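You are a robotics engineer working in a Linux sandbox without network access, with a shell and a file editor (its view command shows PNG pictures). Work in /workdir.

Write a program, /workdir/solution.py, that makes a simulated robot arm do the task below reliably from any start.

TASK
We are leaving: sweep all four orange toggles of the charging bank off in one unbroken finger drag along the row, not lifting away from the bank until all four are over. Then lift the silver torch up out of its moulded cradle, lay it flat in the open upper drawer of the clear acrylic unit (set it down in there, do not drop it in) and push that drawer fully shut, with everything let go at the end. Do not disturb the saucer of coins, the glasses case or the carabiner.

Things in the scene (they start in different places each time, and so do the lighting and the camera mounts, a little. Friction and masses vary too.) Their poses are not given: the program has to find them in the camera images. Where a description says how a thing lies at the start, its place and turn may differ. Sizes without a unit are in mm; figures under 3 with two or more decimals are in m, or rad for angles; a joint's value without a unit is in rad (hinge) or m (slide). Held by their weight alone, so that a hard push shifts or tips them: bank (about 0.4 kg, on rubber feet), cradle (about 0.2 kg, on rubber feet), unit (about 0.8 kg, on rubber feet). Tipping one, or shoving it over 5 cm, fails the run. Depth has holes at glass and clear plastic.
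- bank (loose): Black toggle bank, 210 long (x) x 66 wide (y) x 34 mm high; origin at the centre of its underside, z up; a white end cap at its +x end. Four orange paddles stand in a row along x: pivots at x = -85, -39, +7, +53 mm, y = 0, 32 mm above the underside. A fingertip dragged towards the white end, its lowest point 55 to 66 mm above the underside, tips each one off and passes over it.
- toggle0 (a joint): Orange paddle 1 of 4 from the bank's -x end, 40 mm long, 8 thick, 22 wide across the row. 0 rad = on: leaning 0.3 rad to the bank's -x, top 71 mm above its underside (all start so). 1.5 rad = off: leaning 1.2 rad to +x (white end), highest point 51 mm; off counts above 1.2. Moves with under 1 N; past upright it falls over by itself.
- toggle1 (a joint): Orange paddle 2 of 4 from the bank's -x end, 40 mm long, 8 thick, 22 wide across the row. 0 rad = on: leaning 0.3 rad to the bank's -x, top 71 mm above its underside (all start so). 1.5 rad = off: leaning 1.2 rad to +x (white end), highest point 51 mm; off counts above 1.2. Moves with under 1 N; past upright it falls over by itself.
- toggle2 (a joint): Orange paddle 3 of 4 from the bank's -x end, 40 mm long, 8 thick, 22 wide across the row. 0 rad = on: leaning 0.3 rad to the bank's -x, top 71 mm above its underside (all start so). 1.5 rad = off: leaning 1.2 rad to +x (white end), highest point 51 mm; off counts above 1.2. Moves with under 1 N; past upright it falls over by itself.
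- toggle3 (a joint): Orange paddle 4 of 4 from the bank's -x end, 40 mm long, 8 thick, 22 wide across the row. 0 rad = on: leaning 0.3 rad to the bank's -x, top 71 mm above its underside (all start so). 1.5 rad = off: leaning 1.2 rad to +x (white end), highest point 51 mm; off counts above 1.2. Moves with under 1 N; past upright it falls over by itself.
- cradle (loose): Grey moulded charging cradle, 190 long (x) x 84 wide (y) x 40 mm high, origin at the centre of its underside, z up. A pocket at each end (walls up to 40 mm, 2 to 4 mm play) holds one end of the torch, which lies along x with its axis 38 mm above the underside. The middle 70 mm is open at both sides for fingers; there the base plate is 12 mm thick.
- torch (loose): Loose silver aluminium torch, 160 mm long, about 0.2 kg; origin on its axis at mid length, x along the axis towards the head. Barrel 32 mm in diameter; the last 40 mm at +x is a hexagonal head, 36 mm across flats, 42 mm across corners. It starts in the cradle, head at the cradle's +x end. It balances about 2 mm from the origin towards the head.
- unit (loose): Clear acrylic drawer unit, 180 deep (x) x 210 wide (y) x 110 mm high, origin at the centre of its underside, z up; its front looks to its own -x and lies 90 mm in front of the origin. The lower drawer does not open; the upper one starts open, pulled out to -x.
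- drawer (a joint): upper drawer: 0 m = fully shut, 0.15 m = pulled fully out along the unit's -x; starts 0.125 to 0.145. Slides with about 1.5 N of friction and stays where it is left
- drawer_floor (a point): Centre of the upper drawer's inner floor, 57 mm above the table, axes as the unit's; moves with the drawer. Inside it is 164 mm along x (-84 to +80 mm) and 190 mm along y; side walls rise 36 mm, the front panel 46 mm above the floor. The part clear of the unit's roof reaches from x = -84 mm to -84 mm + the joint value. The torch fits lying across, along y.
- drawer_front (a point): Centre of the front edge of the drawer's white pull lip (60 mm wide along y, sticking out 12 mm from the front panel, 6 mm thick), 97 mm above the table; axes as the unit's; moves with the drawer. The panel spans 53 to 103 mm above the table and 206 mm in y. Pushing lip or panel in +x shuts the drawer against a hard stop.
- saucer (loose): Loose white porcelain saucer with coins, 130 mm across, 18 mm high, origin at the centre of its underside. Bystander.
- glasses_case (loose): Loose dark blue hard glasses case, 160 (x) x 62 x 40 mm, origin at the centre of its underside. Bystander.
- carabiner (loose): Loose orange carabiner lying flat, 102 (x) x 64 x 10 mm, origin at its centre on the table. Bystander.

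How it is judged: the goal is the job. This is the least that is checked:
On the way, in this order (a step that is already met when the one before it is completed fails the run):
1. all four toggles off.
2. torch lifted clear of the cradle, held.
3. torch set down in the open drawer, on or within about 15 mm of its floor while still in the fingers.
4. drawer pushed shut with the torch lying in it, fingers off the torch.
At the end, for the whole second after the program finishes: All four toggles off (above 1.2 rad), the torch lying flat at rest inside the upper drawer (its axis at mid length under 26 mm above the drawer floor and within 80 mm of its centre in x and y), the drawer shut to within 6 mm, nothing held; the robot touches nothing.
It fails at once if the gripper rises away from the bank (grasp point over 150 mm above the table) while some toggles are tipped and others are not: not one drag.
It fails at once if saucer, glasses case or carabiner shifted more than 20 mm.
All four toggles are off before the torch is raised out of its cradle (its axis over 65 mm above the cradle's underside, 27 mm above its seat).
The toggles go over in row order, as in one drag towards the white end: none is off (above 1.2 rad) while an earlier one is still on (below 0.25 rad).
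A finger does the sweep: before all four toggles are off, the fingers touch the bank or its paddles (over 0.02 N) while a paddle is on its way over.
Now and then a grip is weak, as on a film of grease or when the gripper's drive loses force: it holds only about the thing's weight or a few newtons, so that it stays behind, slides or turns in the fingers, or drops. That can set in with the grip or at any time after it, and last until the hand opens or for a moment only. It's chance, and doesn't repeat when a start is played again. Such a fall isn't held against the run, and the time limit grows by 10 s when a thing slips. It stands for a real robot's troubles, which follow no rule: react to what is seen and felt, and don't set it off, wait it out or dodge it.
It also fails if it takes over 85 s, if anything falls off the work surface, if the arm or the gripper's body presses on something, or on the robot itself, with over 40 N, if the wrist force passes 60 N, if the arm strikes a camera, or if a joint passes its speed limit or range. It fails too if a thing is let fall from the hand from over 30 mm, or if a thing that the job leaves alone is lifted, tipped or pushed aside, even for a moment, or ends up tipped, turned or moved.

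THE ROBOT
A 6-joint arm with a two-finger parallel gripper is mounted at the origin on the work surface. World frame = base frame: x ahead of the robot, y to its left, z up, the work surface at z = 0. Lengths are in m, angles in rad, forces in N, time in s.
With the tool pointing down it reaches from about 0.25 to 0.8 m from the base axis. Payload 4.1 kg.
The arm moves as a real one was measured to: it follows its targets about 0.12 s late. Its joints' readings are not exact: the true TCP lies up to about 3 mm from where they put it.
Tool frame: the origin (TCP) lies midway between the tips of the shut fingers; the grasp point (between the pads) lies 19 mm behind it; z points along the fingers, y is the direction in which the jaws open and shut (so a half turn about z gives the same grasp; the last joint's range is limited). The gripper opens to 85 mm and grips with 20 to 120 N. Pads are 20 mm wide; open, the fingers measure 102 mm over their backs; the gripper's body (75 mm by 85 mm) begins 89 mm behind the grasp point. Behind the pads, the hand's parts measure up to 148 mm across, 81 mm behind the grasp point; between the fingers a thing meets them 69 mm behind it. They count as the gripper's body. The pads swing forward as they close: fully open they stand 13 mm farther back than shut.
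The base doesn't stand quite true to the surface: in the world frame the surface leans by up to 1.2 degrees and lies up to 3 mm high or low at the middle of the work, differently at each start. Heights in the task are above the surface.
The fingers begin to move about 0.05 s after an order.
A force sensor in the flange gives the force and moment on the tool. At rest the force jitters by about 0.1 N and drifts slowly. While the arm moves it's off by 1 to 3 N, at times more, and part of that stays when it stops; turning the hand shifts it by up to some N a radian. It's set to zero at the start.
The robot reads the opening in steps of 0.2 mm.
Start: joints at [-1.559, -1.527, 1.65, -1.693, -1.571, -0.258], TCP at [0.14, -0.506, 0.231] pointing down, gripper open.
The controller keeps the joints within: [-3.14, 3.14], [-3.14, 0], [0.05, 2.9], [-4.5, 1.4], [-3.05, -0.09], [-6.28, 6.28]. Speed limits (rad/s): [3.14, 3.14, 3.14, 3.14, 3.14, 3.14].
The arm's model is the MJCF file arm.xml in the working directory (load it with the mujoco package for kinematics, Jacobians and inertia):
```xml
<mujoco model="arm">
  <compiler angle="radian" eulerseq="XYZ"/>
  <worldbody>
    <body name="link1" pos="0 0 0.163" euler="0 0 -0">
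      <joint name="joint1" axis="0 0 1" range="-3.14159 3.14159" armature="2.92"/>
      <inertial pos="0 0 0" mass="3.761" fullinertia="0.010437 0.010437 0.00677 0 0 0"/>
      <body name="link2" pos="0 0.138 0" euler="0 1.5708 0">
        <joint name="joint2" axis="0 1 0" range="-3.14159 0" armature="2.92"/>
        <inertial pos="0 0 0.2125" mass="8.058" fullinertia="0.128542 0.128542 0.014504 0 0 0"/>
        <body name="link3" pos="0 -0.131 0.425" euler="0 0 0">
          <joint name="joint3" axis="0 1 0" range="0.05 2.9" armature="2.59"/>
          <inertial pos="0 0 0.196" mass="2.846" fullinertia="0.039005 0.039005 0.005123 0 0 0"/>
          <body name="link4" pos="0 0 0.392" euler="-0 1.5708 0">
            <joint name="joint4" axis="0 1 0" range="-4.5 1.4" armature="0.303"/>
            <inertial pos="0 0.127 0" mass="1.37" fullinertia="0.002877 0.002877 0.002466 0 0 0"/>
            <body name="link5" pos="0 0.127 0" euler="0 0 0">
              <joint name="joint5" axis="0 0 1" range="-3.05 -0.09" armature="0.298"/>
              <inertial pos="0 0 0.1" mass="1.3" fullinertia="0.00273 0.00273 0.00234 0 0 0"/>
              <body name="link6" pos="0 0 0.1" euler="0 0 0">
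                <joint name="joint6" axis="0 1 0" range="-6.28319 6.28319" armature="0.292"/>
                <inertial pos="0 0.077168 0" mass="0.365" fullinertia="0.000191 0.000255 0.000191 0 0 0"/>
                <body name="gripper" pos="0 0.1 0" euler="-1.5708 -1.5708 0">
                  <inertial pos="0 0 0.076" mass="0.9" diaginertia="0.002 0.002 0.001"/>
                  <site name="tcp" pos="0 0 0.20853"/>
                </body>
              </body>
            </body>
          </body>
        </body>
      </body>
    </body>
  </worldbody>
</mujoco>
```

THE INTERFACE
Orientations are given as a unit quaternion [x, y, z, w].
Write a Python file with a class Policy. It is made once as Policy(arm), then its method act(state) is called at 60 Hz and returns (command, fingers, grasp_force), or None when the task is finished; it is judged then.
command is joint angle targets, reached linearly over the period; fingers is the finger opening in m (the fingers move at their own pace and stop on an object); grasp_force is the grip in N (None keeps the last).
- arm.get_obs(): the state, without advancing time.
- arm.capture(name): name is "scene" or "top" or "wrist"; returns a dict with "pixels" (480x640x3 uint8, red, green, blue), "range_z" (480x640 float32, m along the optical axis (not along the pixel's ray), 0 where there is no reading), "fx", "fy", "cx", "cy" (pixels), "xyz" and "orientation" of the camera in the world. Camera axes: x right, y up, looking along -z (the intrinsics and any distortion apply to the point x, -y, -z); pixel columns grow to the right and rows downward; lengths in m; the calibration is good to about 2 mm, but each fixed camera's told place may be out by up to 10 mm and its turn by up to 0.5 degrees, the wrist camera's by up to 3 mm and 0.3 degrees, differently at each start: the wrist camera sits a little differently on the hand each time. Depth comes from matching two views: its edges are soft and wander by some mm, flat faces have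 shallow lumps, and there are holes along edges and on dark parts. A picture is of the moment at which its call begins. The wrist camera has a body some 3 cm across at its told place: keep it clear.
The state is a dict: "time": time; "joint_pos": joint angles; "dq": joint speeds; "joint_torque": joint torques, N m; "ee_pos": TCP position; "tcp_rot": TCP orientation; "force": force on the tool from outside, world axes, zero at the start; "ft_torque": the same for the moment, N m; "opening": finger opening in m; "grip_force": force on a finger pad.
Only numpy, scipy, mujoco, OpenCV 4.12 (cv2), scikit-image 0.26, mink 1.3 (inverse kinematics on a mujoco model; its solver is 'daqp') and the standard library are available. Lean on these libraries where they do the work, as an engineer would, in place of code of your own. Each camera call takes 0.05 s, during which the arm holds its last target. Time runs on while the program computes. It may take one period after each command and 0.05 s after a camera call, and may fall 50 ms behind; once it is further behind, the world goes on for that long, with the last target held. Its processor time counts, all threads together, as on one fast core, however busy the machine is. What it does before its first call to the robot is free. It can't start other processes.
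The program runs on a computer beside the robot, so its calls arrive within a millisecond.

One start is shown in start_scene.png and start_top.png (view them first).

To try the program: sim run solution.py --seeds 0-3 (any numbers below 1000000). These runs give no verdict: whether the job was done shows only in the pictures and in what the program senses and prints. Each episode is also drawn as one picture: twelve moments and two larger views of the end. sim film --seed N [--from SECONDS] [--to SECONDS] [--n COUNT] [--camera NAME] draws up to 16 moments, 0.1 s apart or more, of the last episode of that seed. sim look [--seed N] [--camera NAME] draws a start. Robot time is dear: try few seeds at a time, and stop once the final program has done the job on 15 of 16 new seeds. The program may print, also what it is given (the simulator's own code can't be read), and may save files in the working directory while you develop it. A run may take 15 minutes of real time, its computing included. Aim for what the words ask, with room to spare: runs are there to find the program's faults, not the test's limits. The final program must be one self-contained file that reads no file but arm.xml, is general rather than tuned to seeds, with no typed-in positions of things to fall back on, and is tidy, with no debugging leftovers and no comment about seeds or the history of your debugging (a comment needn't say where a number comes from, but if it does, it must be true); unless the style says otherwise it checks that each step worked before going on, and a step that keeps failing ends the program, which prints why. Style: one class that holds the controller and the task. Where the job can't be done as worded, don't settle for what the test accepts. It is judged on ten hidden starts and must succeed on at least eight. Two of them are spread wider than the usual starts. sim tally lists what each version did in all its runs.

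View /workdir/start_scene.png

View /workdir/start_top.png

```bash
cd /workdir; ls -la; sim --help; sim run --help; sim look --help; sim film --help; nproc; python -V
```

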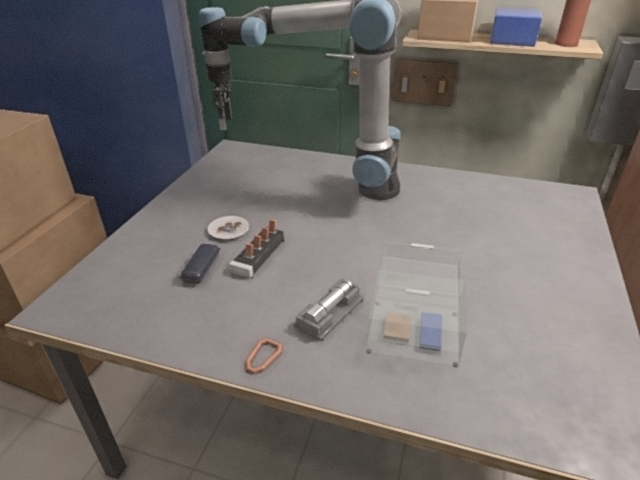

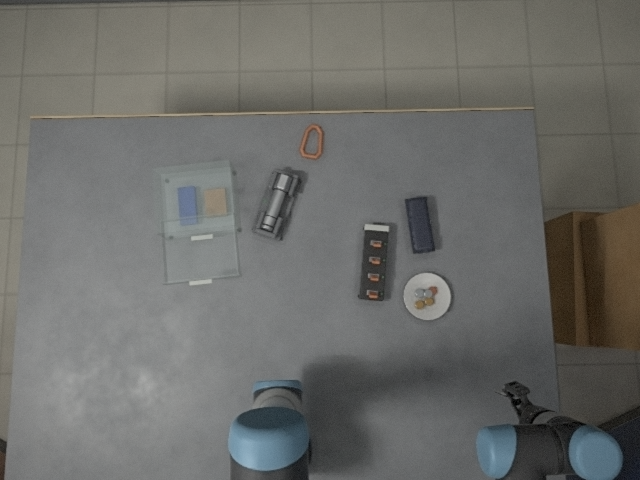

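```text
total 752
drwxr-xr-x  3 agent agent   4096 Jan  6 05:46 .
drwxr-xr-x 23 root  root    4096 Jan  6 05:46 ..
-rw-r--r--  1 agent agent   1909 Jan  1  1970 arm.xml
drwxr-xr-x  2 agent agent   4096 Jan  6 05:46 pics
-rw-r--r--  1 agent agent 377849 Jan  1  1970 start_scene.png
-rw-r--r--  1 agent agent 372680 Jan  1  1970 start_top.png
usage: sim [-h] {run,look,film,tally} ...

positional arguments:
  {run,look,film,tally}

options:
  -h, --help            show this help message and exit
usage: sim run [-h] [--seeds SEEDS] [--film] program

positional arguments:
  program

options:
  -h, --help     show this help message and exit
  --seeds SEEDS
  --film
usage: sim look [-h] [--seed SEED] [--camera CAMERA]

options:
  -h, --help       show this help message and exit
  --seed SEED
  --camera CAMERA
usage: sim film [-h] [--seed SEED] [--from START] [--to STOP] [--n N]
                [--camera CAMERA]

options:
  -h, --help       show this help message and exit
  --seed SEED
  --from START
  --to STOP
  --n N
  --camera CAMERA
4
Python 3.13.15
```

```bash
cd /workdir; mkdir -p dev; cat > dev/grab.py <<'E'
import numpy as np, pickle, time, os
class Policy:
    def __init__(s, arm): s.arm=arm
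    def act(s, st):
        d={n:s.arm.capture(n) for n in ("scene","top","wrist")}
        d['state']=st
        tag="%d"%abs(int(d['top']['xyz'][0]*1e6))
        pickle.dump(d,open(f"/workdir/dev/s_{tag}.pkl","wb"))
        print(tag)
        for n in ("scene","top","wrist"): print(n,{k:v for k,v in d[n].items() if k not in('pixels','range_z')})
        print(st)
        return None
E
time sim run dev/grab.py --seeds 0-7; ls dev pics
```

```text
seed 0: ran (1.45 s)
  peaks (forces smoothed over 0.04 s; joint_speed as a share of its limit): {'wrist_N': 0.02, 'joint_speed': 0.0}
  printed:
    383397
    scene {'fx': 486.6295606348989, 'fy': 486.6295606348989, 'cx': 315.876876455078, 'cy': 251.26890727749088, 'xyz': array([1.52434565, 0.26321115, 0.90283658]), 'orientation': array([0.25841691, 0.3511664 , 0.73896714, 0.51364426])}
    top {'fx': 468.9998252354061, 'fy': 468.9998252354061, 'cx': 312.66732195510895, 'cy': 241.46716692030938, 'xyz': array([ 0.38339791, -0.09999359,  1.30990214]), 'orientation': array([-0.05446757,  0.04806245,  0.70906532, -0.70139123])}
    wrist {'fx': 513.7783988400824, 'fy': 513.7783988400824, 'cx': 323.0743590935233, 'cy': 244.306576053808, 'xyz': array([ 0.16064371, -0.58636858,  0.4193359 ]), 'orientation': array([ 0.01813767, -0.1381361 ,  0.98122442, -0.13337199])}
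    {'time': 0.0, 'joint_pos': array([-1.5591  , -1.527108,  1.649604, -1.6932  , -1.5708  , -0.258108]), 'dq': array([ 1.30195731e-03, -3.94762378e-04, -1.69300762e-03, -1.08099507e-03,
           -1.78434110e-03,  7.27240684e-05]), 'joint_torque': array([-1.60427455e-01, -2.46113487e+01, -2.30019768e+01, -2.53712590e+00,
            1.91460121e-03,  2.17384758e-03]), 'ee_pos': array([ 0.13992657, -0.50599381,  0.23116081]), 'tcp_rot': array([ 7.95783527e-01, -6.05581188e-01, -2.98318698e-05, -3.52773570e-05]), 'force': array([0., 0., 0.]), 'ft_torque': array([-6.76560274e-05, -9.51941920e-04,  5.75839567e-04]), 'grip_force': 0.0, 'opening': 0.085409}
seed 1: ran (1.45 s)
  peaks (forces smoothed over 0.04 s; joint_speed as a share of its limit): {'wrist_N': 0.02, 'joint_speed': 0.0}
  printed:
    381592
    scene {'fx': 486.6295606348989, 'fy': 486.6295606348989, 'cx': 315.876876455078, 'cy': 251.26890727749088, 'xyz': array([1.54298556, 0.2516682 , 0.83922289]), 'orientation': array([0.26794827, 0.36224167, 0.7255602 , 0.52014142])}
    top {'fx': 468.9998252354061, 'fy': 468.9998252354061, 'cx': 312.66732195510895, 'cy': 241.46716692030938, 'xyz': array([ 0.3815927 , -0.07219223,  1.32876102]), 'orientation': array([-0.04917948,  0.04721922,  0.71266464, -0.69818396])}
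    wrist {'fx': 513.7783988400824, 'fy': 513.7783988400824, 'cx': 323.0743590935233, 'cy': 244.306576053808, 'xyz': array([ 0.16064468, -0.58636837,  0.41933468]), 'orientation': array([ 0.01813774, -0.13813615,  0.98122442, -0.13337188])}
    {'time': 0.0, 'joint_pos': array([-1.5591  , -1.527096,  1.649604, -1.6932  , -1.5708  , -0.258096]), 'dq': array([-0.00040342,  0.00034369, -0.00165801,  0.00014745,  0.00179773,
            0.00097512]), 'joint_torque': array([ 4.46925316e-01, -2.51055974e+01, -2.29468623e+01, -2.51582534e+00,
            3.58168578e-02,  5.17003140e-03]), 'ee_pos': array([ 0.13992658, -0.50599463,  0.23115472]), 'tcp_rot': array([ 7.95779894e-01, -6.05585963e-01, -3.35211936e-05, -4.00090330e-05]), 'force': array([0., 0., 0.]), 'ft_torque': array([0.01103355, 0.00735527, 0.00415756]), 'grip_force': 0.0, 'opening': 0.085409}
seed 2: ran (1.45 s)
  peaks (forces smoothed over 0.04 s; joint_speed as a share of its limit): {'wrist_N': 0.04, 'joint_speed': 0.0}
  printed:
    369674
    scene {'fx': 486.6295606348989, 'fy': 486.6295606348989, 'cx': 315.876876455078, 'cy': 251.26890727749088, 'xyz': array([1.53834556, 0.27177642, 0.88533981]), 'orientation': array([0.25013048, 0.35893184, 0.73492723, 0.51815504])}
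    top {'fx': 468.9998252354061, 'fy': 468.9998252354061, 'cx': 312.66732195510895, 'cy': 241.46716692030938, 'xyz': array([ 0.36967461, -0.0776335 ,  1.33611542]), 'orientation': array([ 0.05116557, -0.0579092 , -0.70069758,  0.70926124])}
    wrist {'fx': 513.7783988400824, 'fy': 513.7783988400824, 'cx': 323.0743590935233, 'cy': 244.306576053808, 'xyz': array([ 0.16064512, -0.58636916,  0.41933367]), 'orientation': array([ 0.01813762, -0.13813619,  0.98122441, -0.13337193])}
    {'time': 0.0, 'joint_pos': array([-1.559088, -1.527096,  1.649604, -1.6932  , -1.5708  , -0.258096]), 'dq': array([-0.00053402, -0.00060834,  0.00148032,  0.00012619,  0.00169583,
           -0.00180927]), 'joint_torque': array([-3.02636120e-01, -2.45120905e+01, -2.30132321e+01, -2.54154962e+00,
           -4.15817415e-03, -4.04278769e-03]), 'ee_pos': array([ 0.13993265, -0.50599295,  0.23115472]), 'tcp_rot': array([ 7.95783527e-01, -6.05581188e-01, -3.35214337e-05, -4.00088318e-05]), 'force': array([0., 0., 0.]), 'ft_torque': array([-0.00016938,  0.00160293,  0.00120876]), 'grip_force': 0.0, 'opening': 0.085409}
seed 3: ran (1.45 s)
  peaks (forces smoothed over 0.04 s; joint_speed as a share of its limit): {'wrist_N': 0.02, 'joint_speed': 0.0}
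  printed:
    361547
    scene {'fx': 486.6295606348989, 'fy': 486.6295606348989, 'cx': 315.876876455078, 'cy': 251.26890727749088, 'xyz': array([1.52491849, 0.26296449, 0.89912988]), 'orientation': array([0.24442483, 0.35356983, 0.73660404, 0.52216794])}
    top {'fx': 468.9998252354061, 'fy': 468.9998252354061, 'cx': 312.66732195510895, 'cy': 241.46716692030938, 'xyz': array([ 0.36154743, -0.08250533,  1.32916399]), 'orientation': array([ 0.05390775, -0.04612957, -0.69720859,  0.71334858])}
    wrist {'fx': 513.7783988400824, 'fy': 513.7783988400824, 'cx': 323.0743590935233, 'cy': 244.306576053808, 'xyz': array([ 0.16064406, -0.58636912,  0.41933508]), 'orientation': array([ 0.01813763, -0.13813613,  0.98122443, -0.13337187])}
    {'time': 0.0, 'joint_pos': array([-1.5591  , -1.527096,  1.649604, -1.6932  , -1.570788, -0.258096]), 'dq': array([-4.44410991e-04,  1.11859967e-03,  5.64272328e-05,  7.95945578e-04,
           -7.43797298e-04, -8.86884741e-04]), 'joint_torque': array([-5.78286995e-01, -2.48584171e+01, -2.29764889e+01, -2.52080744e+00,
           -2.88661772e-02, -7.54991055e-04]), 'ee_pos': array([ 0.13993028, -0.50599459,  0.23115472]), 'tcp_rot': array([ 7.95779893e-01, -6.05585963e-01, -2.87893387e-05, -4.36981451e-05]), 'force': array([0., 0., 0.]), 'ft_torque': array([-0.0086861 ,  0.00136048,  0.00662163]), 'grip_force': 0.0, 'opening': 0.085409}
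seed 4: ran (1.45 s)
  peaks (forces smoothed over 0.04 s; joint_speed as a share of its limit): {'wrist_N': 0.02, 'joint_speed': 0.0}
  printed:
    378577
    scene {'fx': 486.6295606348989, 'fy': 486.6295606348989, 'cx': 315.876876455078, 'cy': 251.26890727749088, 'xyz': array([1.54914774, 0.29496652, 0.87355783]), 'orientation': array([0.26178081, 0.3723315 , 0.7237593 , 0.51866418])}
    top {'fx': 468.9998252354061, 'fy': 468.9998252354061, 'cx': 312.66732195510895, 'cy': 241.46716692030938, 'xyz': array([ 0.37857712, -0.08186996,  1.33034771]), 'orientation': array([ 0.05580178, -0.04678588, -0.70187938,  0.70856374])}
    wrist {'fx': 513.7783988400824, 'fy': 513.7783988400824, 'cx': 323.0743590935233, 'cy': 244.306576053808, 'xyz': array([ 0.16064508, -0.58636782,  0.41933451]), 'orientation': array([ 0.01813763, -0.13813628,  0.98122439, -0.13337196])}
    {'time': 0.0, 'joint_pos': array([-1.5591  , -1.527096,  1.649604, -1.6932  , -1.5708  , -0.258096]), 'dq': array([ 1.14206546e-04,  4.47691873e-04, -6.39851906e-05, -6.86843018e-04,
           -7.26148313e-04,  3.23804399e-04]), 'joint_torque': array([ 3.66200076e-01, -2.52180781e+01, -2.29417899e+01, -2.51020113e+00,
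            1.70889580e-02, -3.10891820e-03]), 'ee_pos': array([ 0.13992658, -0.50599463,  0.23115472]), 'tcp_rot': array([ 7.95779894e-01, -6.05585963e-01, -3.35211936e-05, -4.00090330e-05]), 'force': array([0., 0., 0.]), 'ft_torque': array([ 0.00154085, -0.00288189,  0.01348586]), 'grip_force': 0.0, 'opening': 0.085409}
seed 5: ran (1.45 s)
  peaks (forces smoothed over 0.04 s; joint_speed as a share of its limit): {'wrist_N': 0.03, 'joint_speed': 0.0}
  printed:
    373934
    scene {'fx': 486.6295606348989, 'fy': 486.6295606348989, 'cx': 315.876876455078, 'cy': 251.26890727749088, 'xyz': array([1.53270064, 0.24764412, 0.88685301]), 'orientation': array([0.2615207 , 0.35355625, 0.74302558, 0.50449766])}
    top {'fx': 468.9998252354061, 'fy': 468.9998252354061, 'cx': 312.66732195510895, 'cy': 241.46716692030938, 'xyz': array([ 0.37393414, -0.08630258,  1.31429719]), 'orientation': array([-0.05009859,  0.04965697,  0.71196806, -0.69866   ])}
    wrist {'fx': 513.7783988400824, 'fy': 513.7783988400824, 'cx': 323.0743590935233, 'cy': 244.306576053808, 'xyz': array([ 0.16064432, -0.58636943,  0.41933452]), 'orientation': array([ 0.01813769, -0.13813617,  0.98122442, -0.13337188])}
    {'time': 0.0, 'joint_pos': array([-1.5591  , -1.527108,  1.649604, -1.693212, -1.5708  , -0.258108]), 'dq': array([ 5.09632785e-04,  1.81721516e-03, -1.36706642e-03, -1.06775266e-03,
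            2.70242233e-04, -2.39814558e-05]), 'joint_torque': array([-2.61384906e-01, -2.43878158e+01, -2.30332568e+01, -2.54236314e+00,
           -4.10987782e-03,  2.54485113e-03]), 'ee_pos': array([ 0.13992662, -0.50599751,  0.23116201]), 'tcp_rot': array([ 7.95783528e-01, -6.05581188e-01, -2.61427860e-05, -3.05454799e-05]), 'force': array([0., 0., 0.]), 'ft_torque': array([-0.01297867, -0.00456474, -0.00110726]), 'grip_force': 0.0, 'opening': 0.085409}
seed 6: ran (1.45 s)
  peaks (forces smoothed over 0.04 s; joint_speed as a share of its limit): {'wrist_N': 0.02, 'joint_speed': 0.0}
  printed:
    417406
    scene {'fx': 486.6295606348989, 'fy': 486.6295606348989, 'cx': 315.876876455078, 'cy': 251.26890727749088, 'xyz': array([1.5395172 , 0.2660054 , 0.87873559]), 'orientation': array([0.26021742, 0.35731521, 0.73258268, 0.51762472])}
    top {'fx': 468.9998252354061, 'fy': 468.9998252354061, 'cx': 312.66732195510895, 'cy': 241.46716692030938, 'xyz': array([ 0.41740657, -0.09326262,  1.32467224]), 'orientation': array([ 0.04202222, -0.0412906 , -0.70163202,  0.7100998 ])}
    wrist {'fx': 513.7783988400824, 'fy': 513.7783988400824, 'cx': 323.0743590935233, 'cy': 244.306576053808, 'xyz': array([ 0.16064454, -0.58636861,  0.41933475]), 'orientation': array([ 0.01813771, -0.13813613,  0.98122442, -0.13337193])}
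    {'time': 0.0, 'joint_pos': array([-1.5591  , -1.527108,  1.649604, -1.6932  , -1.570812, -0.258096]), 'dq': array([-1.05535352e-03,  1.66174027e-03,  3.60982486e-04, -1.70726745e-03,
            2.92392676e-04,  7.69172439e-05]), 'joint_torque': array([ 3.09117192e-01, -2.49314695e+01, -2.29703123e+01, -2.51692573e+00,
            3.13933953e-02,  2.45193326e-03]), 'ee_pos': array([ 0.13992287, -0.50599385,  0.23116081]), 'tcp_rot': array([ 7.95779894e-01, -6.05585963e-01, -3.45639364e-05, -3.15880658e-05]), 'force': array([0., 0., 0.]), 'ft_torque': array([ 0.00160529, -0.00868553,  0.00598899]), 'grip_force': 0.0, 'opening': 0.085409}
seed 7: ran (1.45 s)
  peaks (forces smoothed over 0.04 s; joint_speed as a share of its limit): {'wrist_N': 0.03, 'joint_speed': 0.0}
  printed:
    345424
    scene {'fx': 486.6295606348989, 'fy': 486.6295606348989, 'cx': 315.876876455078, 'cy': 251.26890727749088, 'xyz': array([1.50717359, 0.24705089, 0.87201995]), 'orientation': array([0.25315186, 0.35795016, 0.72944144, 0.52507238])}
    top {'fx': 468.9998252354061, 'fy': 468.9998252354061, 'cx': 312.66732195510895, 'cy': 241.46716692030938, 'xyz': array([ 0.3454241 , -0.10588153,  1.30891031]), 'orientation': array([ 0.07119983, -0.05013311, -0.69436745,  0.71433263])}
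    wrist {'fx': 513.7783988400824, 'fy': 513.7783988400824, 'cx': 323.0743590935233, 'cy': 244.306576053808, 'xyz': array([ 0.16064588, -0.58636803,  0.41933329]), 'orientation': array([ 0.01813766, -0.13813619,  0.98122442, -0.1333719 ])}
    {'time': 0.0, 'joint_pos': array([-1.5591  , -1.527096,  1.649604, -1.693212, -1.5708  , -0.258108]), 'dq': array([-0.0005243 ,  0.00018896, -0.0002904 ,  0.00062596,  0.00067661,
           -0.00100171]), 'joint_torque': array([-4.88247351e-01, -2.44158847e+01, -2.30254898e+01, -2.53223693e+00,
           -1.81827093e-02, -7.70934099e-03]), 'ee_pos': array([ 0.13992662, -0.50599833,  0.23115592]), 'tcp_rot': array([ 7.95783527e-01, -6.05581188e-01, -2.98318698e-05, -3.52773570e-05]), 'force': array([0., 0., 0.]), 'ft_torque': array([ 0.01023524, -0.00356757, -0.00945024]), 'grip_force': 0.0, 'opening': 0.085409}
8 run
dev:
grab.py
s_345424.pkl
s_361547.pkl
s_369674.pkl
s_373934.pkl
s_378577.pkl
s_381592.pkl
s_383397.pkl
s_417406.pkl

pics:

real	0m15.977s
user	0m0.048s
sys	0m0.000s
```

```bash
cd /workdir/dev; i=0; for t in 383397 381592 369674 361547 378577 373934 417406 345424; do mv s_$t.pkl s$i.pkl; i=$((i+1)); done
cat > v.py <<'E'
import pickle,numpy as np,cv2
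from scipy.spatial.transform import Rotation as R
def cloud(c):
    v,u=np.mgrid[:480,:640]; z=c['range_z']
    p=np.stack([(u-c['cx'])/c['fx']*z,-(v-c['cy'])/c['fy']*z,-z],-1)
    return p@R.from_quat(c['orientation']).as_matrix().T+c['xyz']
if __name__=="__main__":
  A=[];B=[];C=[]
  for i in range(8):
    d=pickle.load(open(f's{i}.pkl','rb')); c=d['top']
    A.append(cv2.resize(c['pixels'][80:380,90:540,::-1],None,fx=1.5,fy=1.5,interpolation=cv2.INTER_CUBIC))
    P=cloud(c); h=cv2.applyColorMap(np.clip((P[...,2]+.02)/.14*255,0,255).astype('u1'),cv2.COLORMAP_TURBO); h[c['range_z']==0]=0
    B.append(cv2.resize(h[80:380,90:540],None,fx=1.5,fy=1.5,interpolation=0))
    C.append(d['scene']['pixels'][130:450,:,::-1])
  for n,X in zip('abc',(A,B,C)):
    X.append(X[0]*0)
    cv2.imwrite(n+'.png',np.vstack([np.hstack(X[k:k+3]) for k in (0,3,6)]))
E
python v.py
```

View /workdir/dev/a.png

View /workdir/dev/b.png

View /workdir/dev/c.png

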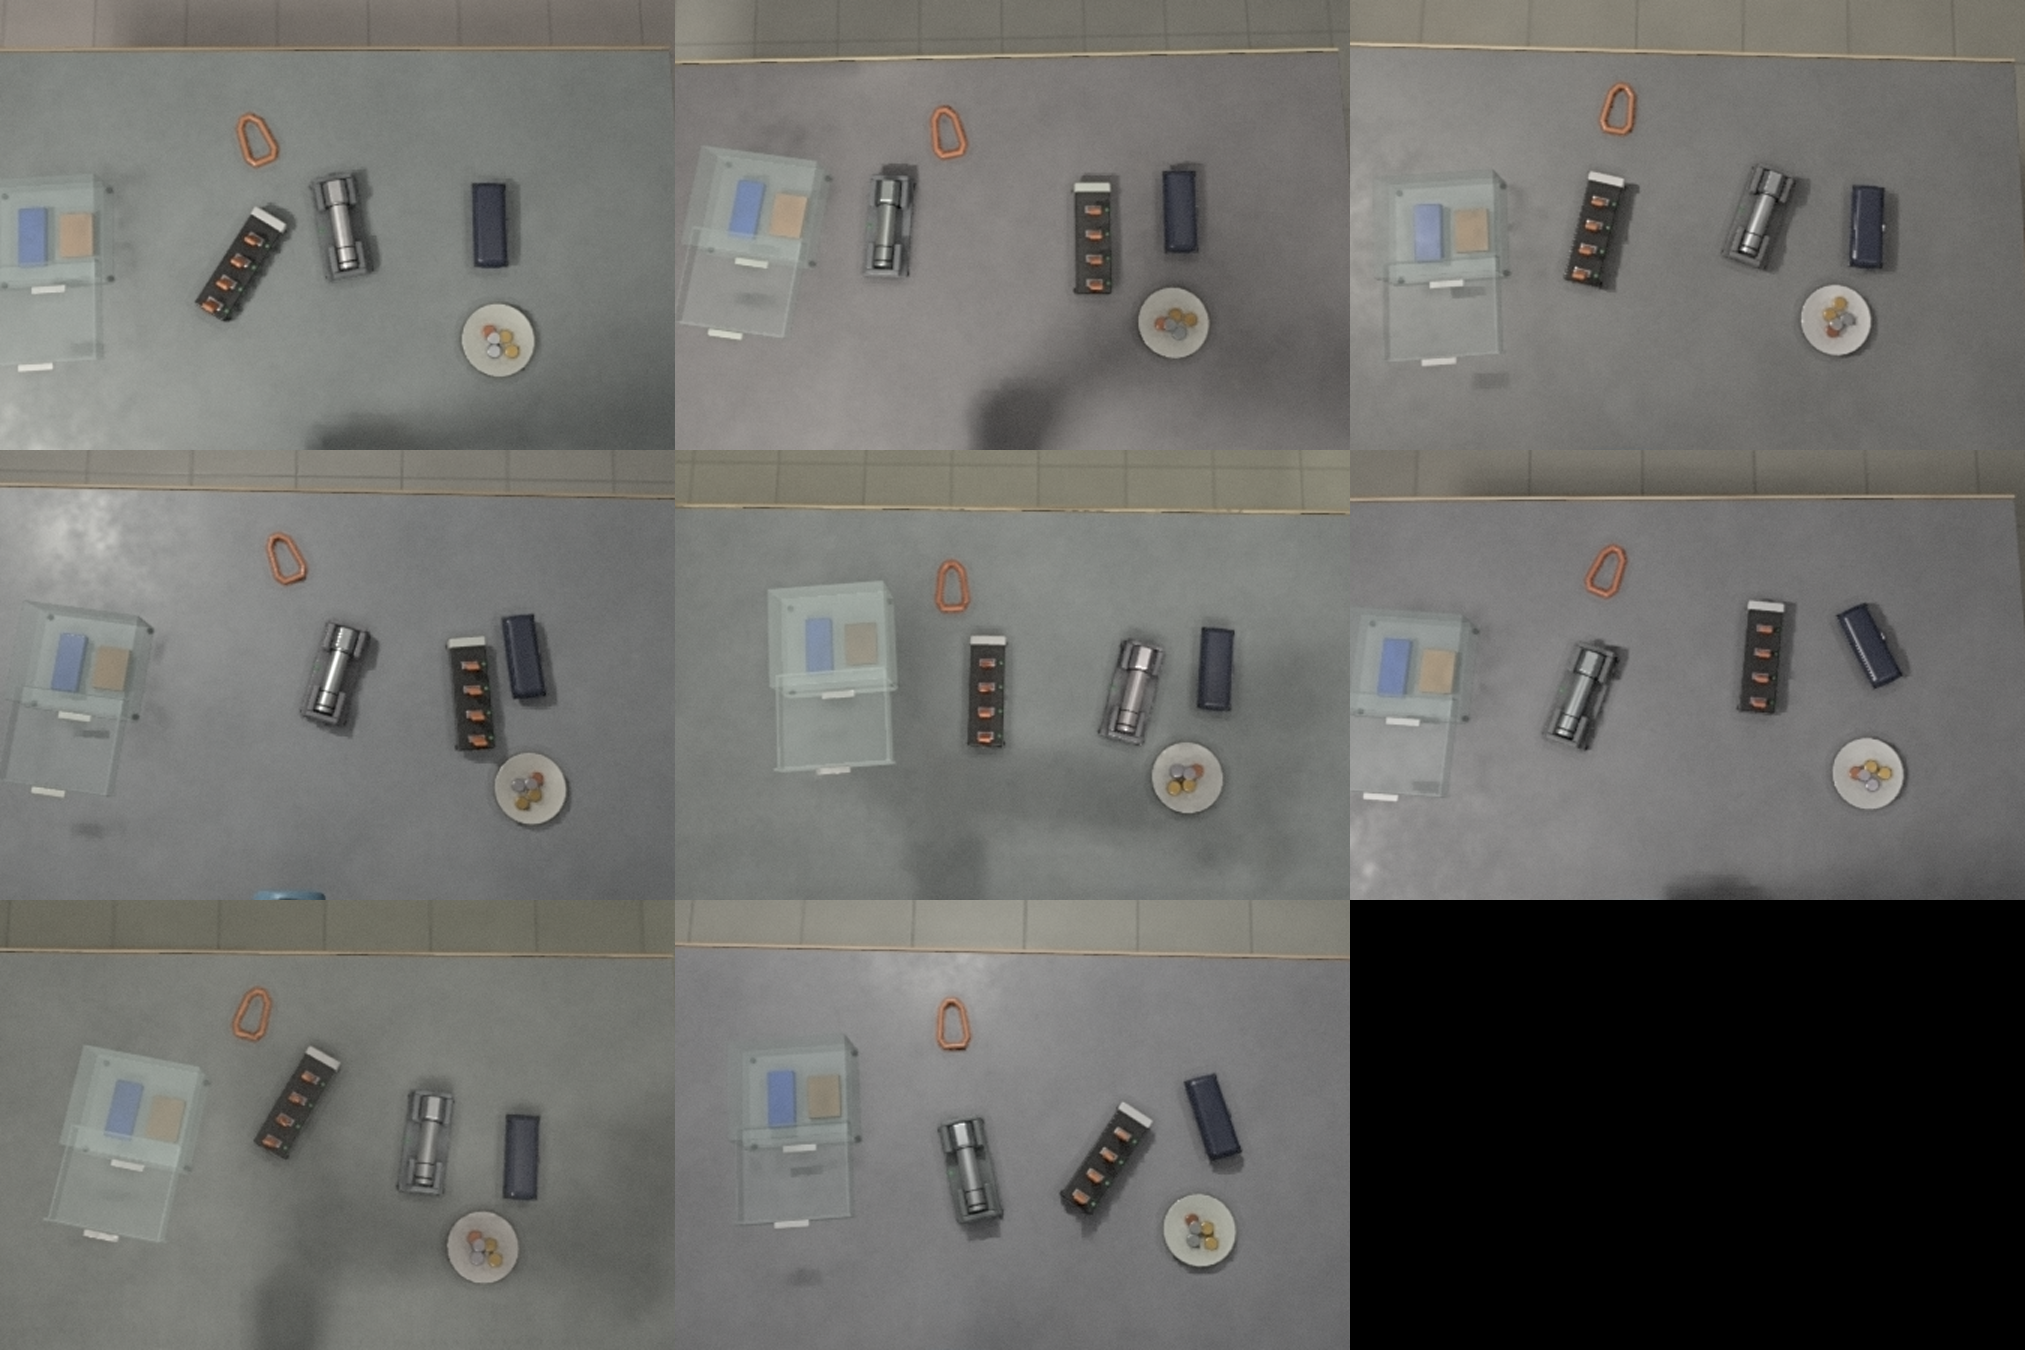

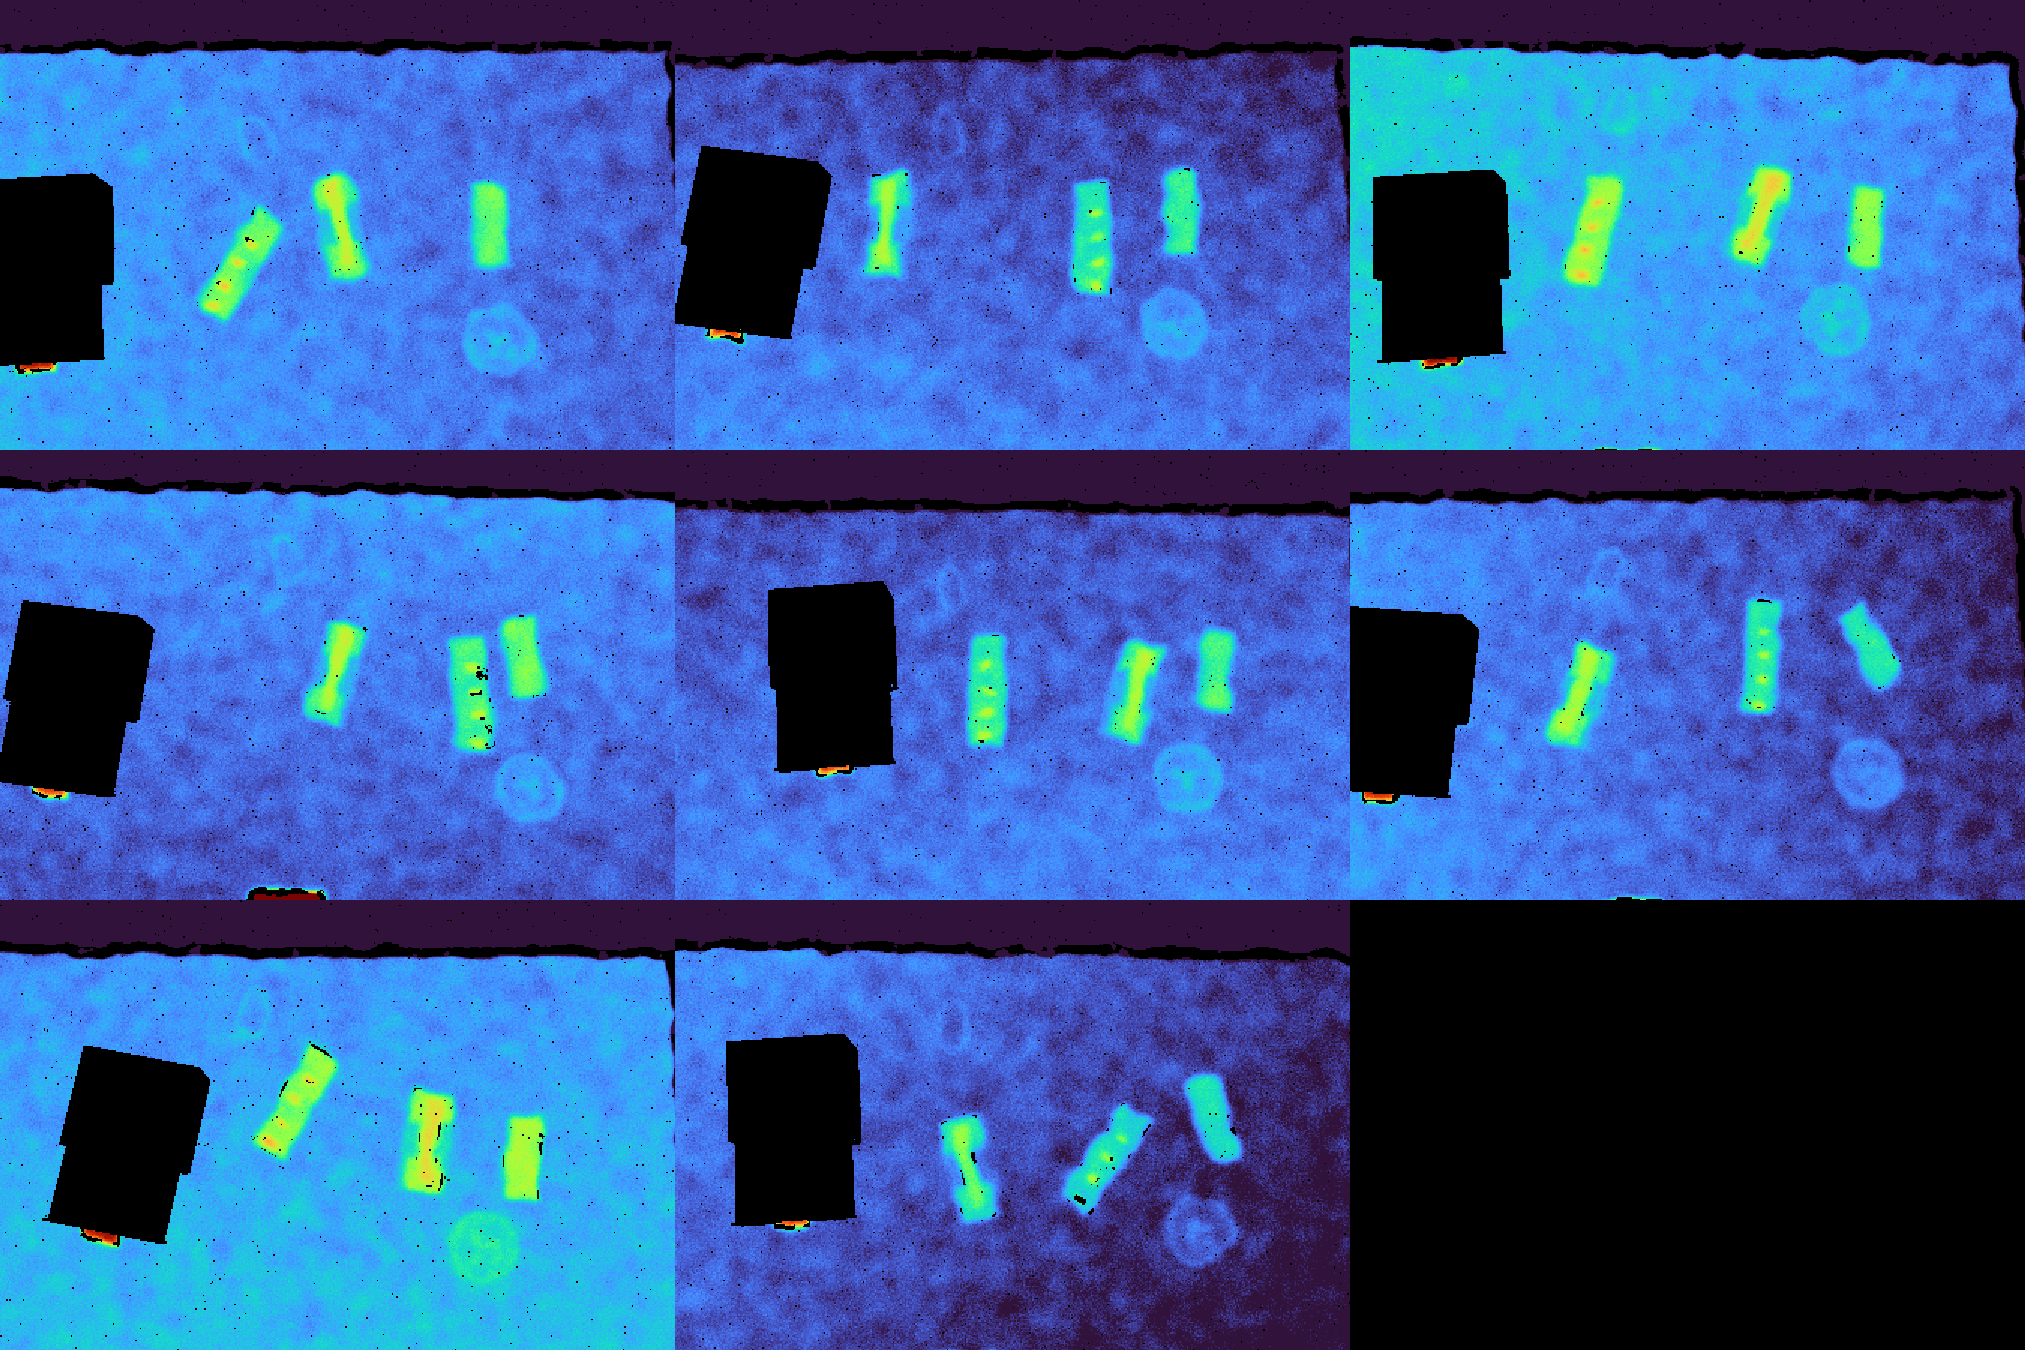

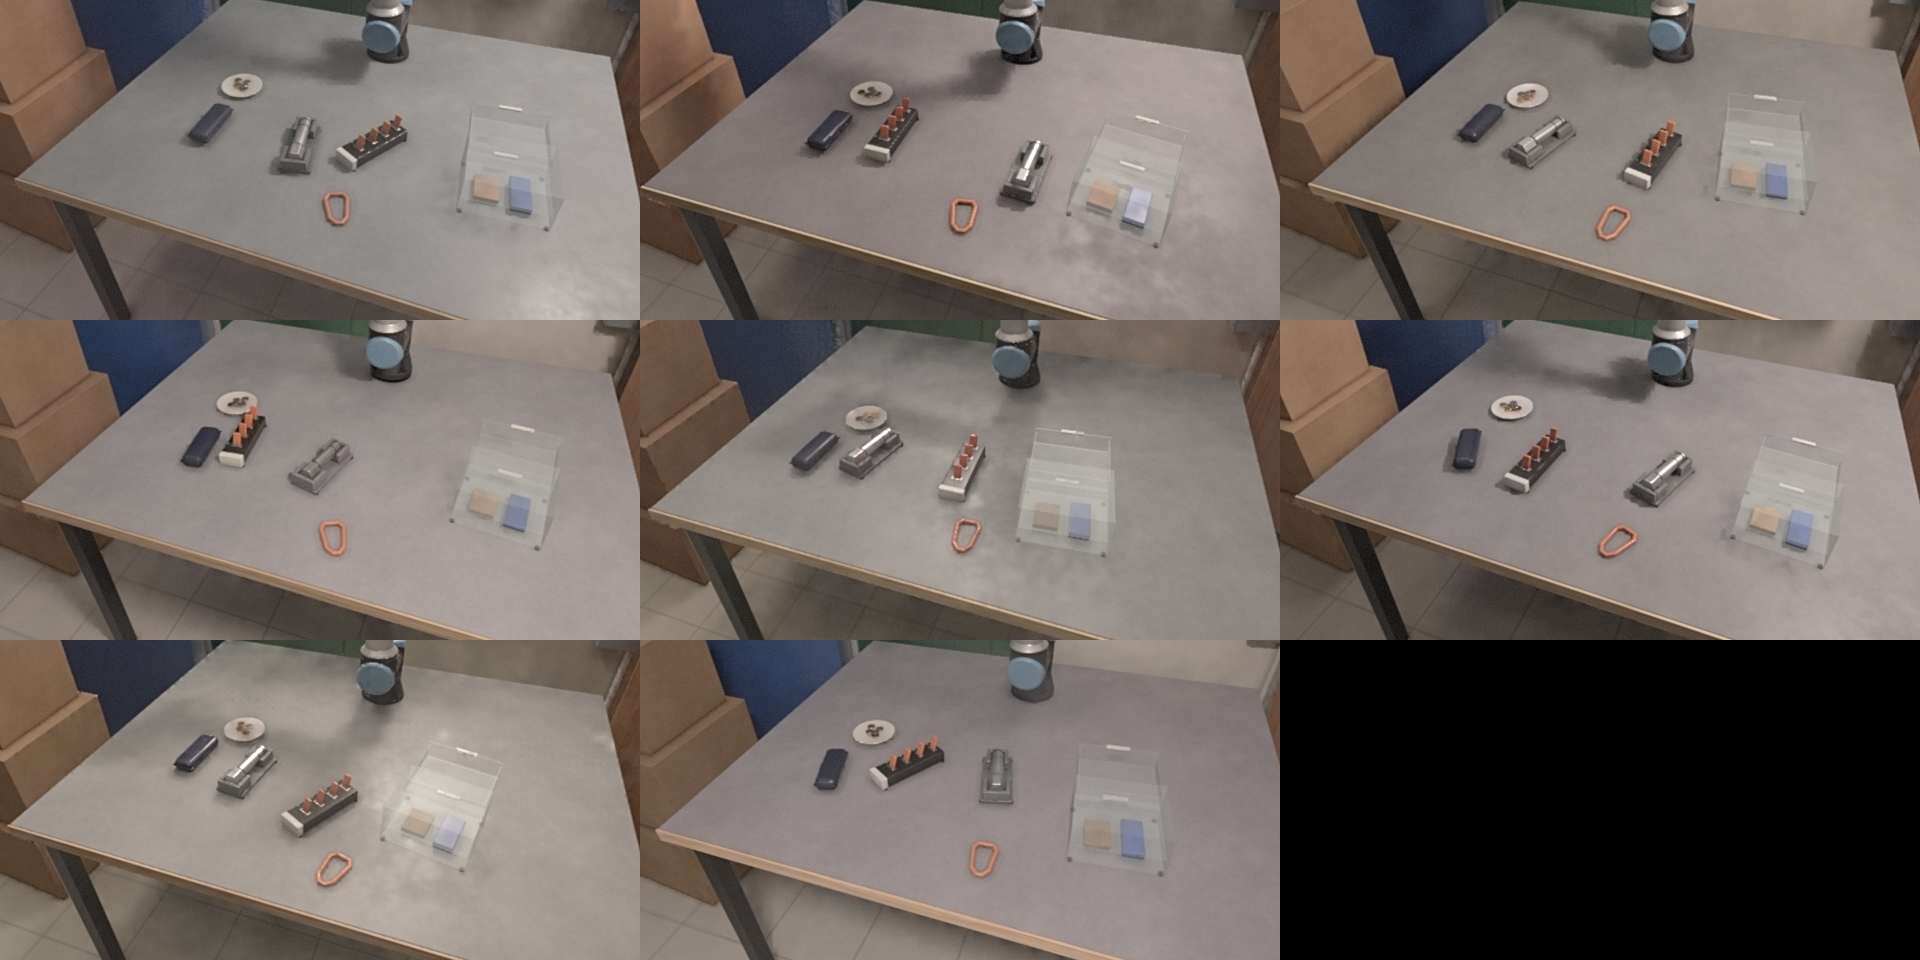

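```bash
cd /workdir; cat > dev/base.py <<'E'
from types import SimpleNamespace
import cv2, mink, mujoco, numpy as np
from scipy import ndimage, optimize
from scipy.spatial.transform import Rotation, Slerp
DT=1/60
DOWN=np.diag([1.,-1.,-1.])
class Base:
    def __init__(self, arm):
        cv2.setNumThreads(1)
        self.arm=arm
        self.model=mujoco.MjModel.from_xml_path("arm.xml")
        self.ik=mink.Configuration(self.model)
        self.ik_task=mink.FrameTask("tcp","site",1.0,0.3)
        self.fingers,self.grip=0.085,40.
        self.steps=None
    def act(self,state):
        self.state=state
        if self.steps is None:
            self.ik.update(np.array(state["joint_pos"]))
            self.target=self.ik.get_transform_frame_to_world("tcp","site").as_matrix()
            self.steps=self.job()
        try: next(self.steps)
        except StopIteration: return None
        return self.ik.q,self.fingers,self.grip
    @staticmethod
    def frame(x=0.,y=0.,z=0.,yaw=0.):
        c,s=np.cos(yaw),np.sin(yaw)
        return np.array([[c,-s,0,x],[s,c,0,y],[0,0,1,z],[0,0,0,1.]])
    @classmethod
    def tool(cls,f,x=0.,y=0.,z=0.,yaw=0.):
        return f@cls.frame(x,y,z,yaw)@np.diag([1.,-1,-1,1])
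    @staticmethod
    def local(f,p): return (p-f[:3,3])@f[:3,:3]
    def command(self,pose):
        self.target=pose
        self.ik_task.set_target(mink.SE3.from_matrix(pose))
        for _ in range(2):
            self.ik.integrate_inplace(mink.solve_ik(self.ik,[self.ik_task],DT,"daqp",damping=1e-7),DT)
    def wait(self,t):
        for _ in range(round(t/DT)): yield
    def move(self,goal,speed=0.3,stop=None):
        a=self.target.copy()
        turn=Rotation.from_matrix(goal[:3,:3]@a[:3,:3].T).as_rotvec()
        d=np.linalg.norm(goal[:3,3]-a[:3,3])
        n=int(max(d/speed,np.linalg.norm(turn)/1.1,np.sqrt(d*3),0.2)/DT)
        for i in range(1,n+1):
            s=i/n
            if stop is None: s=s**3*(10-15*s+6*s*s)
            elif stop(): return True
            p=np.eye(4);p[:3,3]=a[:3,3]+s*(goal[:3,3]-a[:3,3]);p[:3,:3]=Rotation.from_rotvec(s*turn).as_matrix()@a[:3,:3]
            self.command(p); yield
    def view(self,shot):
        depth=shot["range_z"]
        cam=np.eye(4);cam[:3,:3]=Rotation.from_quat(shot["orientation"]).as_matrix()@DOWN;cam[:3,3]=shot["xyz"]
        v,u=np.indices(depth.shape)
        rays=np.stack([(u-shot["cx"])/shot["fx"],(v-shot["cy"])/shot["fy"],np.ones(depth.shape)],-1)@cam[:3,:3].T
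        pts=cam[:3,3]+rays*depth[...,None]
        r=np.hypot(pts[...,0],pts[...,1])
        ok=(depth>0)&(r>0.2)&(r<0.95)&(pts[...,0]>0.1)&(pts[...,2]>-0.04)&(pts[...,2]<0.2)
        s=pts[::5,::5][ok[::5,::5]]; A=np.c_[s[:,:2],np.ones(len(s))]; pl=np.zeros(3)
        for band in (0.04,0.015,0.008,0.005,0.004):
            k=abs(s[:,2]-A@pl)<band
            pl=np.linalg.lstsq(A[k],s[k,2],rcond=None)[0]
        table=self.frame(z=pl[2]); table[:3,:3]=Rotation.from_rotvec([pl[1],-pl[0],0]).as_matrix()
        return SimpleNamespace(shot=shot,cam=np.linalg.inv(table)@cam,table=table,points=self.local(table,pts),rays=rays@table[:3,:3],valid=ok,hole=depth==0,hsv=cv2.cvtColor(shot["pixels"],cv2.COLOR_RGB2HSV),plane=pl)
    def orange(self,v):
        h,s,val=np.moveaxis(v.hsv,-1,0)
        return (h>2)&(h<20)&(s>95)&(val>70)
    def coarse(self,v):
        P=v.points; z=P[...,2]
        o=P[self.orange(v)&v.valid&(z>0.028)&(z<0.09)][:,:2]
        o=o[np.linalg.norm(o-np.median(o,0),axis=1)<0.12]
        c=o.mean(0); ax=np.linalg.svd(o-c,full_matrices=False)[2][0]
        t=(o-c)@ax; c=c+ax*(np.percentile(t,5)+np.percentile(t,95))/2
        m=v.valid&(z>0.02)&(z<0.09); Q=P[m]; val=v.hsv[...,2][m].astype(float)
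        sc=[val[np.linalg.norm(Q[:,:2]-c-s*ax*0.115,axis=1)<0.015].sum() for s in (1,-1)]
        if sc[1]>sc[0]: ax=-ax
        bank=self.frame(*(c+0.022*ax),0,np.arctan2(ax[1],ax[0]))
        L=self.local(bank,P)
        m=v.valid&(z>0.043)&(z<0.08)&~((abs(L[...,0])<0.12)&(abs(L[...,1])<0.045))
        lab,n=ndimage.label(m); k=np.argmax(ndimage.sum(z-0.043,lab,range(1,n+1)))+1
        o=P[lab==k][:,:2]; c=o.mean(0); ax=np.linalg.svd(o-c,full_matrices=False)[2][0]; ax*=np.sign(ax@c)
        return v.table@bank,v.table@self.frame(*c,0,np.arctan2(ax[1],ax[0]))
    def outline(self,v):
        hole=cv2.morphologyEx(v.hole.astype('u1'),cv2.MORPH_OPEN,np.ones((3,3),'u1'))
        dist=cv2.distanceTransform(hole,cv2.DIST_L2,3)
        lab,_=ndimage.label(hole); m=lab==lab.flat[dist.argmax()]
        e=m&~ndimage.binary_erosion(m,border_value=1)
        return m,np.argwhere(e)[:,::-1].astype(float)
    def sil(self,v,px,p,g=(0.09,0.105,0.004,0.11,0.098,0.054,0.093,0.004,0.103,0.053,0.103)):
        x,y,yaw,j=p
        boxes=[((-g[0],g[0]),(-g[1],g[1]),(g[2],g[3])),((-0.09-j,0.07-j),(-g[4],g[4]),(g[5],g[6])),((-0.09-g[7]-j,-0.09-j),(-g[8],g[8]),(g[9],g[10]))]
        f=np.linalg.inv(self.frame(x,y,0,yaw))@v.cam; s=v.shot; out=[]
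        from scipy.spatial import ConvexHull
        import itertools
        for b in boxes:
            c=self.local(f,np.array(list(itertools.product(*b))))
            uv=c[:,:2]/c[:,2:]*[s['fx'],s['fy']]+[s['cx'],s['cy']]
            eq=ConvexHull(uv).equations
            out.append((px@eq[:,:2].T+eq[:,2]).max(1))
        return np.min(out,0)+0.5
    def coarse_unit(self,v):
        m,px=self.outline(v); r=v.rays[m]; o=(v.cam[:3,3]+r*((0.07-v.cam[2,3])/r[:,2:]))[:,:2]
        c=o.mean(0); ax=np.linalg.svd(o-c,full_matrices=False)[2][0]
        fits=[optimize.least_squares(lambda p:self.sil(v,px,p),[*(c+0.06*a),np.arctan2(a[1],a[0]),0.135],loss='soft_l1',x_scale=[1,1,8,1]) for a in (ax,-ax)]
        f=min(fits,key=lambda f:f.cost); print([round(f.cost) for f in fits],f.x.round(4))
        return v.table@self.frame(f.x[0],f.x[1],0,f.x[2]),f.x[3]
E
cat > dev/t1.py <<'E'
import sys;sys.path.insert(0,'dev')
from base import *
import pickle,time
b=Base(None)
f=lambda T:np.r_[T[:3,3],np.arctan2(T[1,0],T[0,0])].round(3)
for i in range(8):
    d=pickle.load(open(f'dev/s{i}.pkl','rb'));t=time.time();v=b.view(d['top']);B,C=b.coarse(v);U,j=b.coarse_unit(v);print(i,v.plane.round(4),f(B),f(C),f(U),time.time()-t)
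st=d['state'];R=Rotation.from_quat(st['tcp_rot']);print(R.inv().apply(d['wrist']['xyz']-st['ee_pos']),(R.inv()*Rotation.from_quat(d['wrist']['orientation'])).as_matrix())
cv2.imwrite('dev/a.png',d['wrist']['pixels'][...,::-1])
E
python dev/t1.py
```

View /workdir/dev/a.png

```text
[1241, 66] [0.5895 0.4307 0.0529 0.1415]
0 [-0.0028  0.013   0.0061] [ 0.534  0.085  0.006 -0.545] [ 0.609 -0.097  0.003  0.21 ] [0.59  0.431 0.01  0.053] 0.12868285179138184
[1041, 32] [ 0.6303  0.3897 -0.1604  0.1374]
1 [-0.0212  0.0051  0.0076] [ 0.561 -0.228 -0.005 -0.029] [ 0.604  0.159 -0.004 -0.074] [ 0.63   0.39  -0.004 -0.16 ] 0.09773039817810059
[978, 25] [0.5878 0.3507 0.0852 0.1422]
2 [0.0054 0.0156 0.0085] [ 0.593  0.083  0.013 -0.205] [ 0.634 -0.231  0.008 -0.366] [0.588 0.351 0.017 0.085] 0.1094655990600586
[1110, 39] [ 0.5909  0.4005 -0.1166  0.1393]
3 [ 0.0181  0.0001 -0.0099] [ 0.549 -0.324  0.     0.084] [ 0.597 -0.069  0.001 -0.244] [ 0.591  0.401  0.001 -0.117] 0.07406377792358398
[837, 61] [0.6613 0.2627 0.082  0.1449]
4 [-0.0137 -0.0012  0.0051] [ 0.57  -0.02  -0.003 -0.007] [ 0.581 -0.299 -0.003 -0.214] [ 0.661  0.263 -0.004  0.082] 0.0721435546875
[1143, 37] [ 0.6107  0.414  -0.0919  0.1389]
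5 [-0.002   0.0178 -0.0009] [ 0.618 -0.232 -0.006 -0.124] [ 0.558  0.108 -0.    -0.342] [ 0.611  0.414  0.005 -0.092] 0.08513450622558594
[874, 21] [ 0.6198  0.2652 -0.1845  0.1279]
6 [-0.0132 -0.0007  0.0189] [ 0.641 -0.017  0.011 -0.499] [ 0.577 -0.263  0.012 -0.114] [ 0.62   0.265  0.011 -0.184] 0.06540489196777344
[995, 102] [0.6474 0.3342 0.1013 0.1486]
7 [ 0.0156  0.0155 -0.017 ] [ 0.546 -0.243 -0.012 -0.592] [ 0.527  0.013 -0.009  0.276] [ 0.647  0.334 -0.002  0.101] 0.1061086654663086
[ 0.08296776  0.00144851 -0.18818489] [[ 2.11593515e-04  9.61204384e-01  2.75837066e-01]
 [ 9.99999218e-01 -5.43408874e-04  1.12651156e-03]
 [ 1.23270016e-03  2.75836612e-01 -9.61203747e-01]]
```

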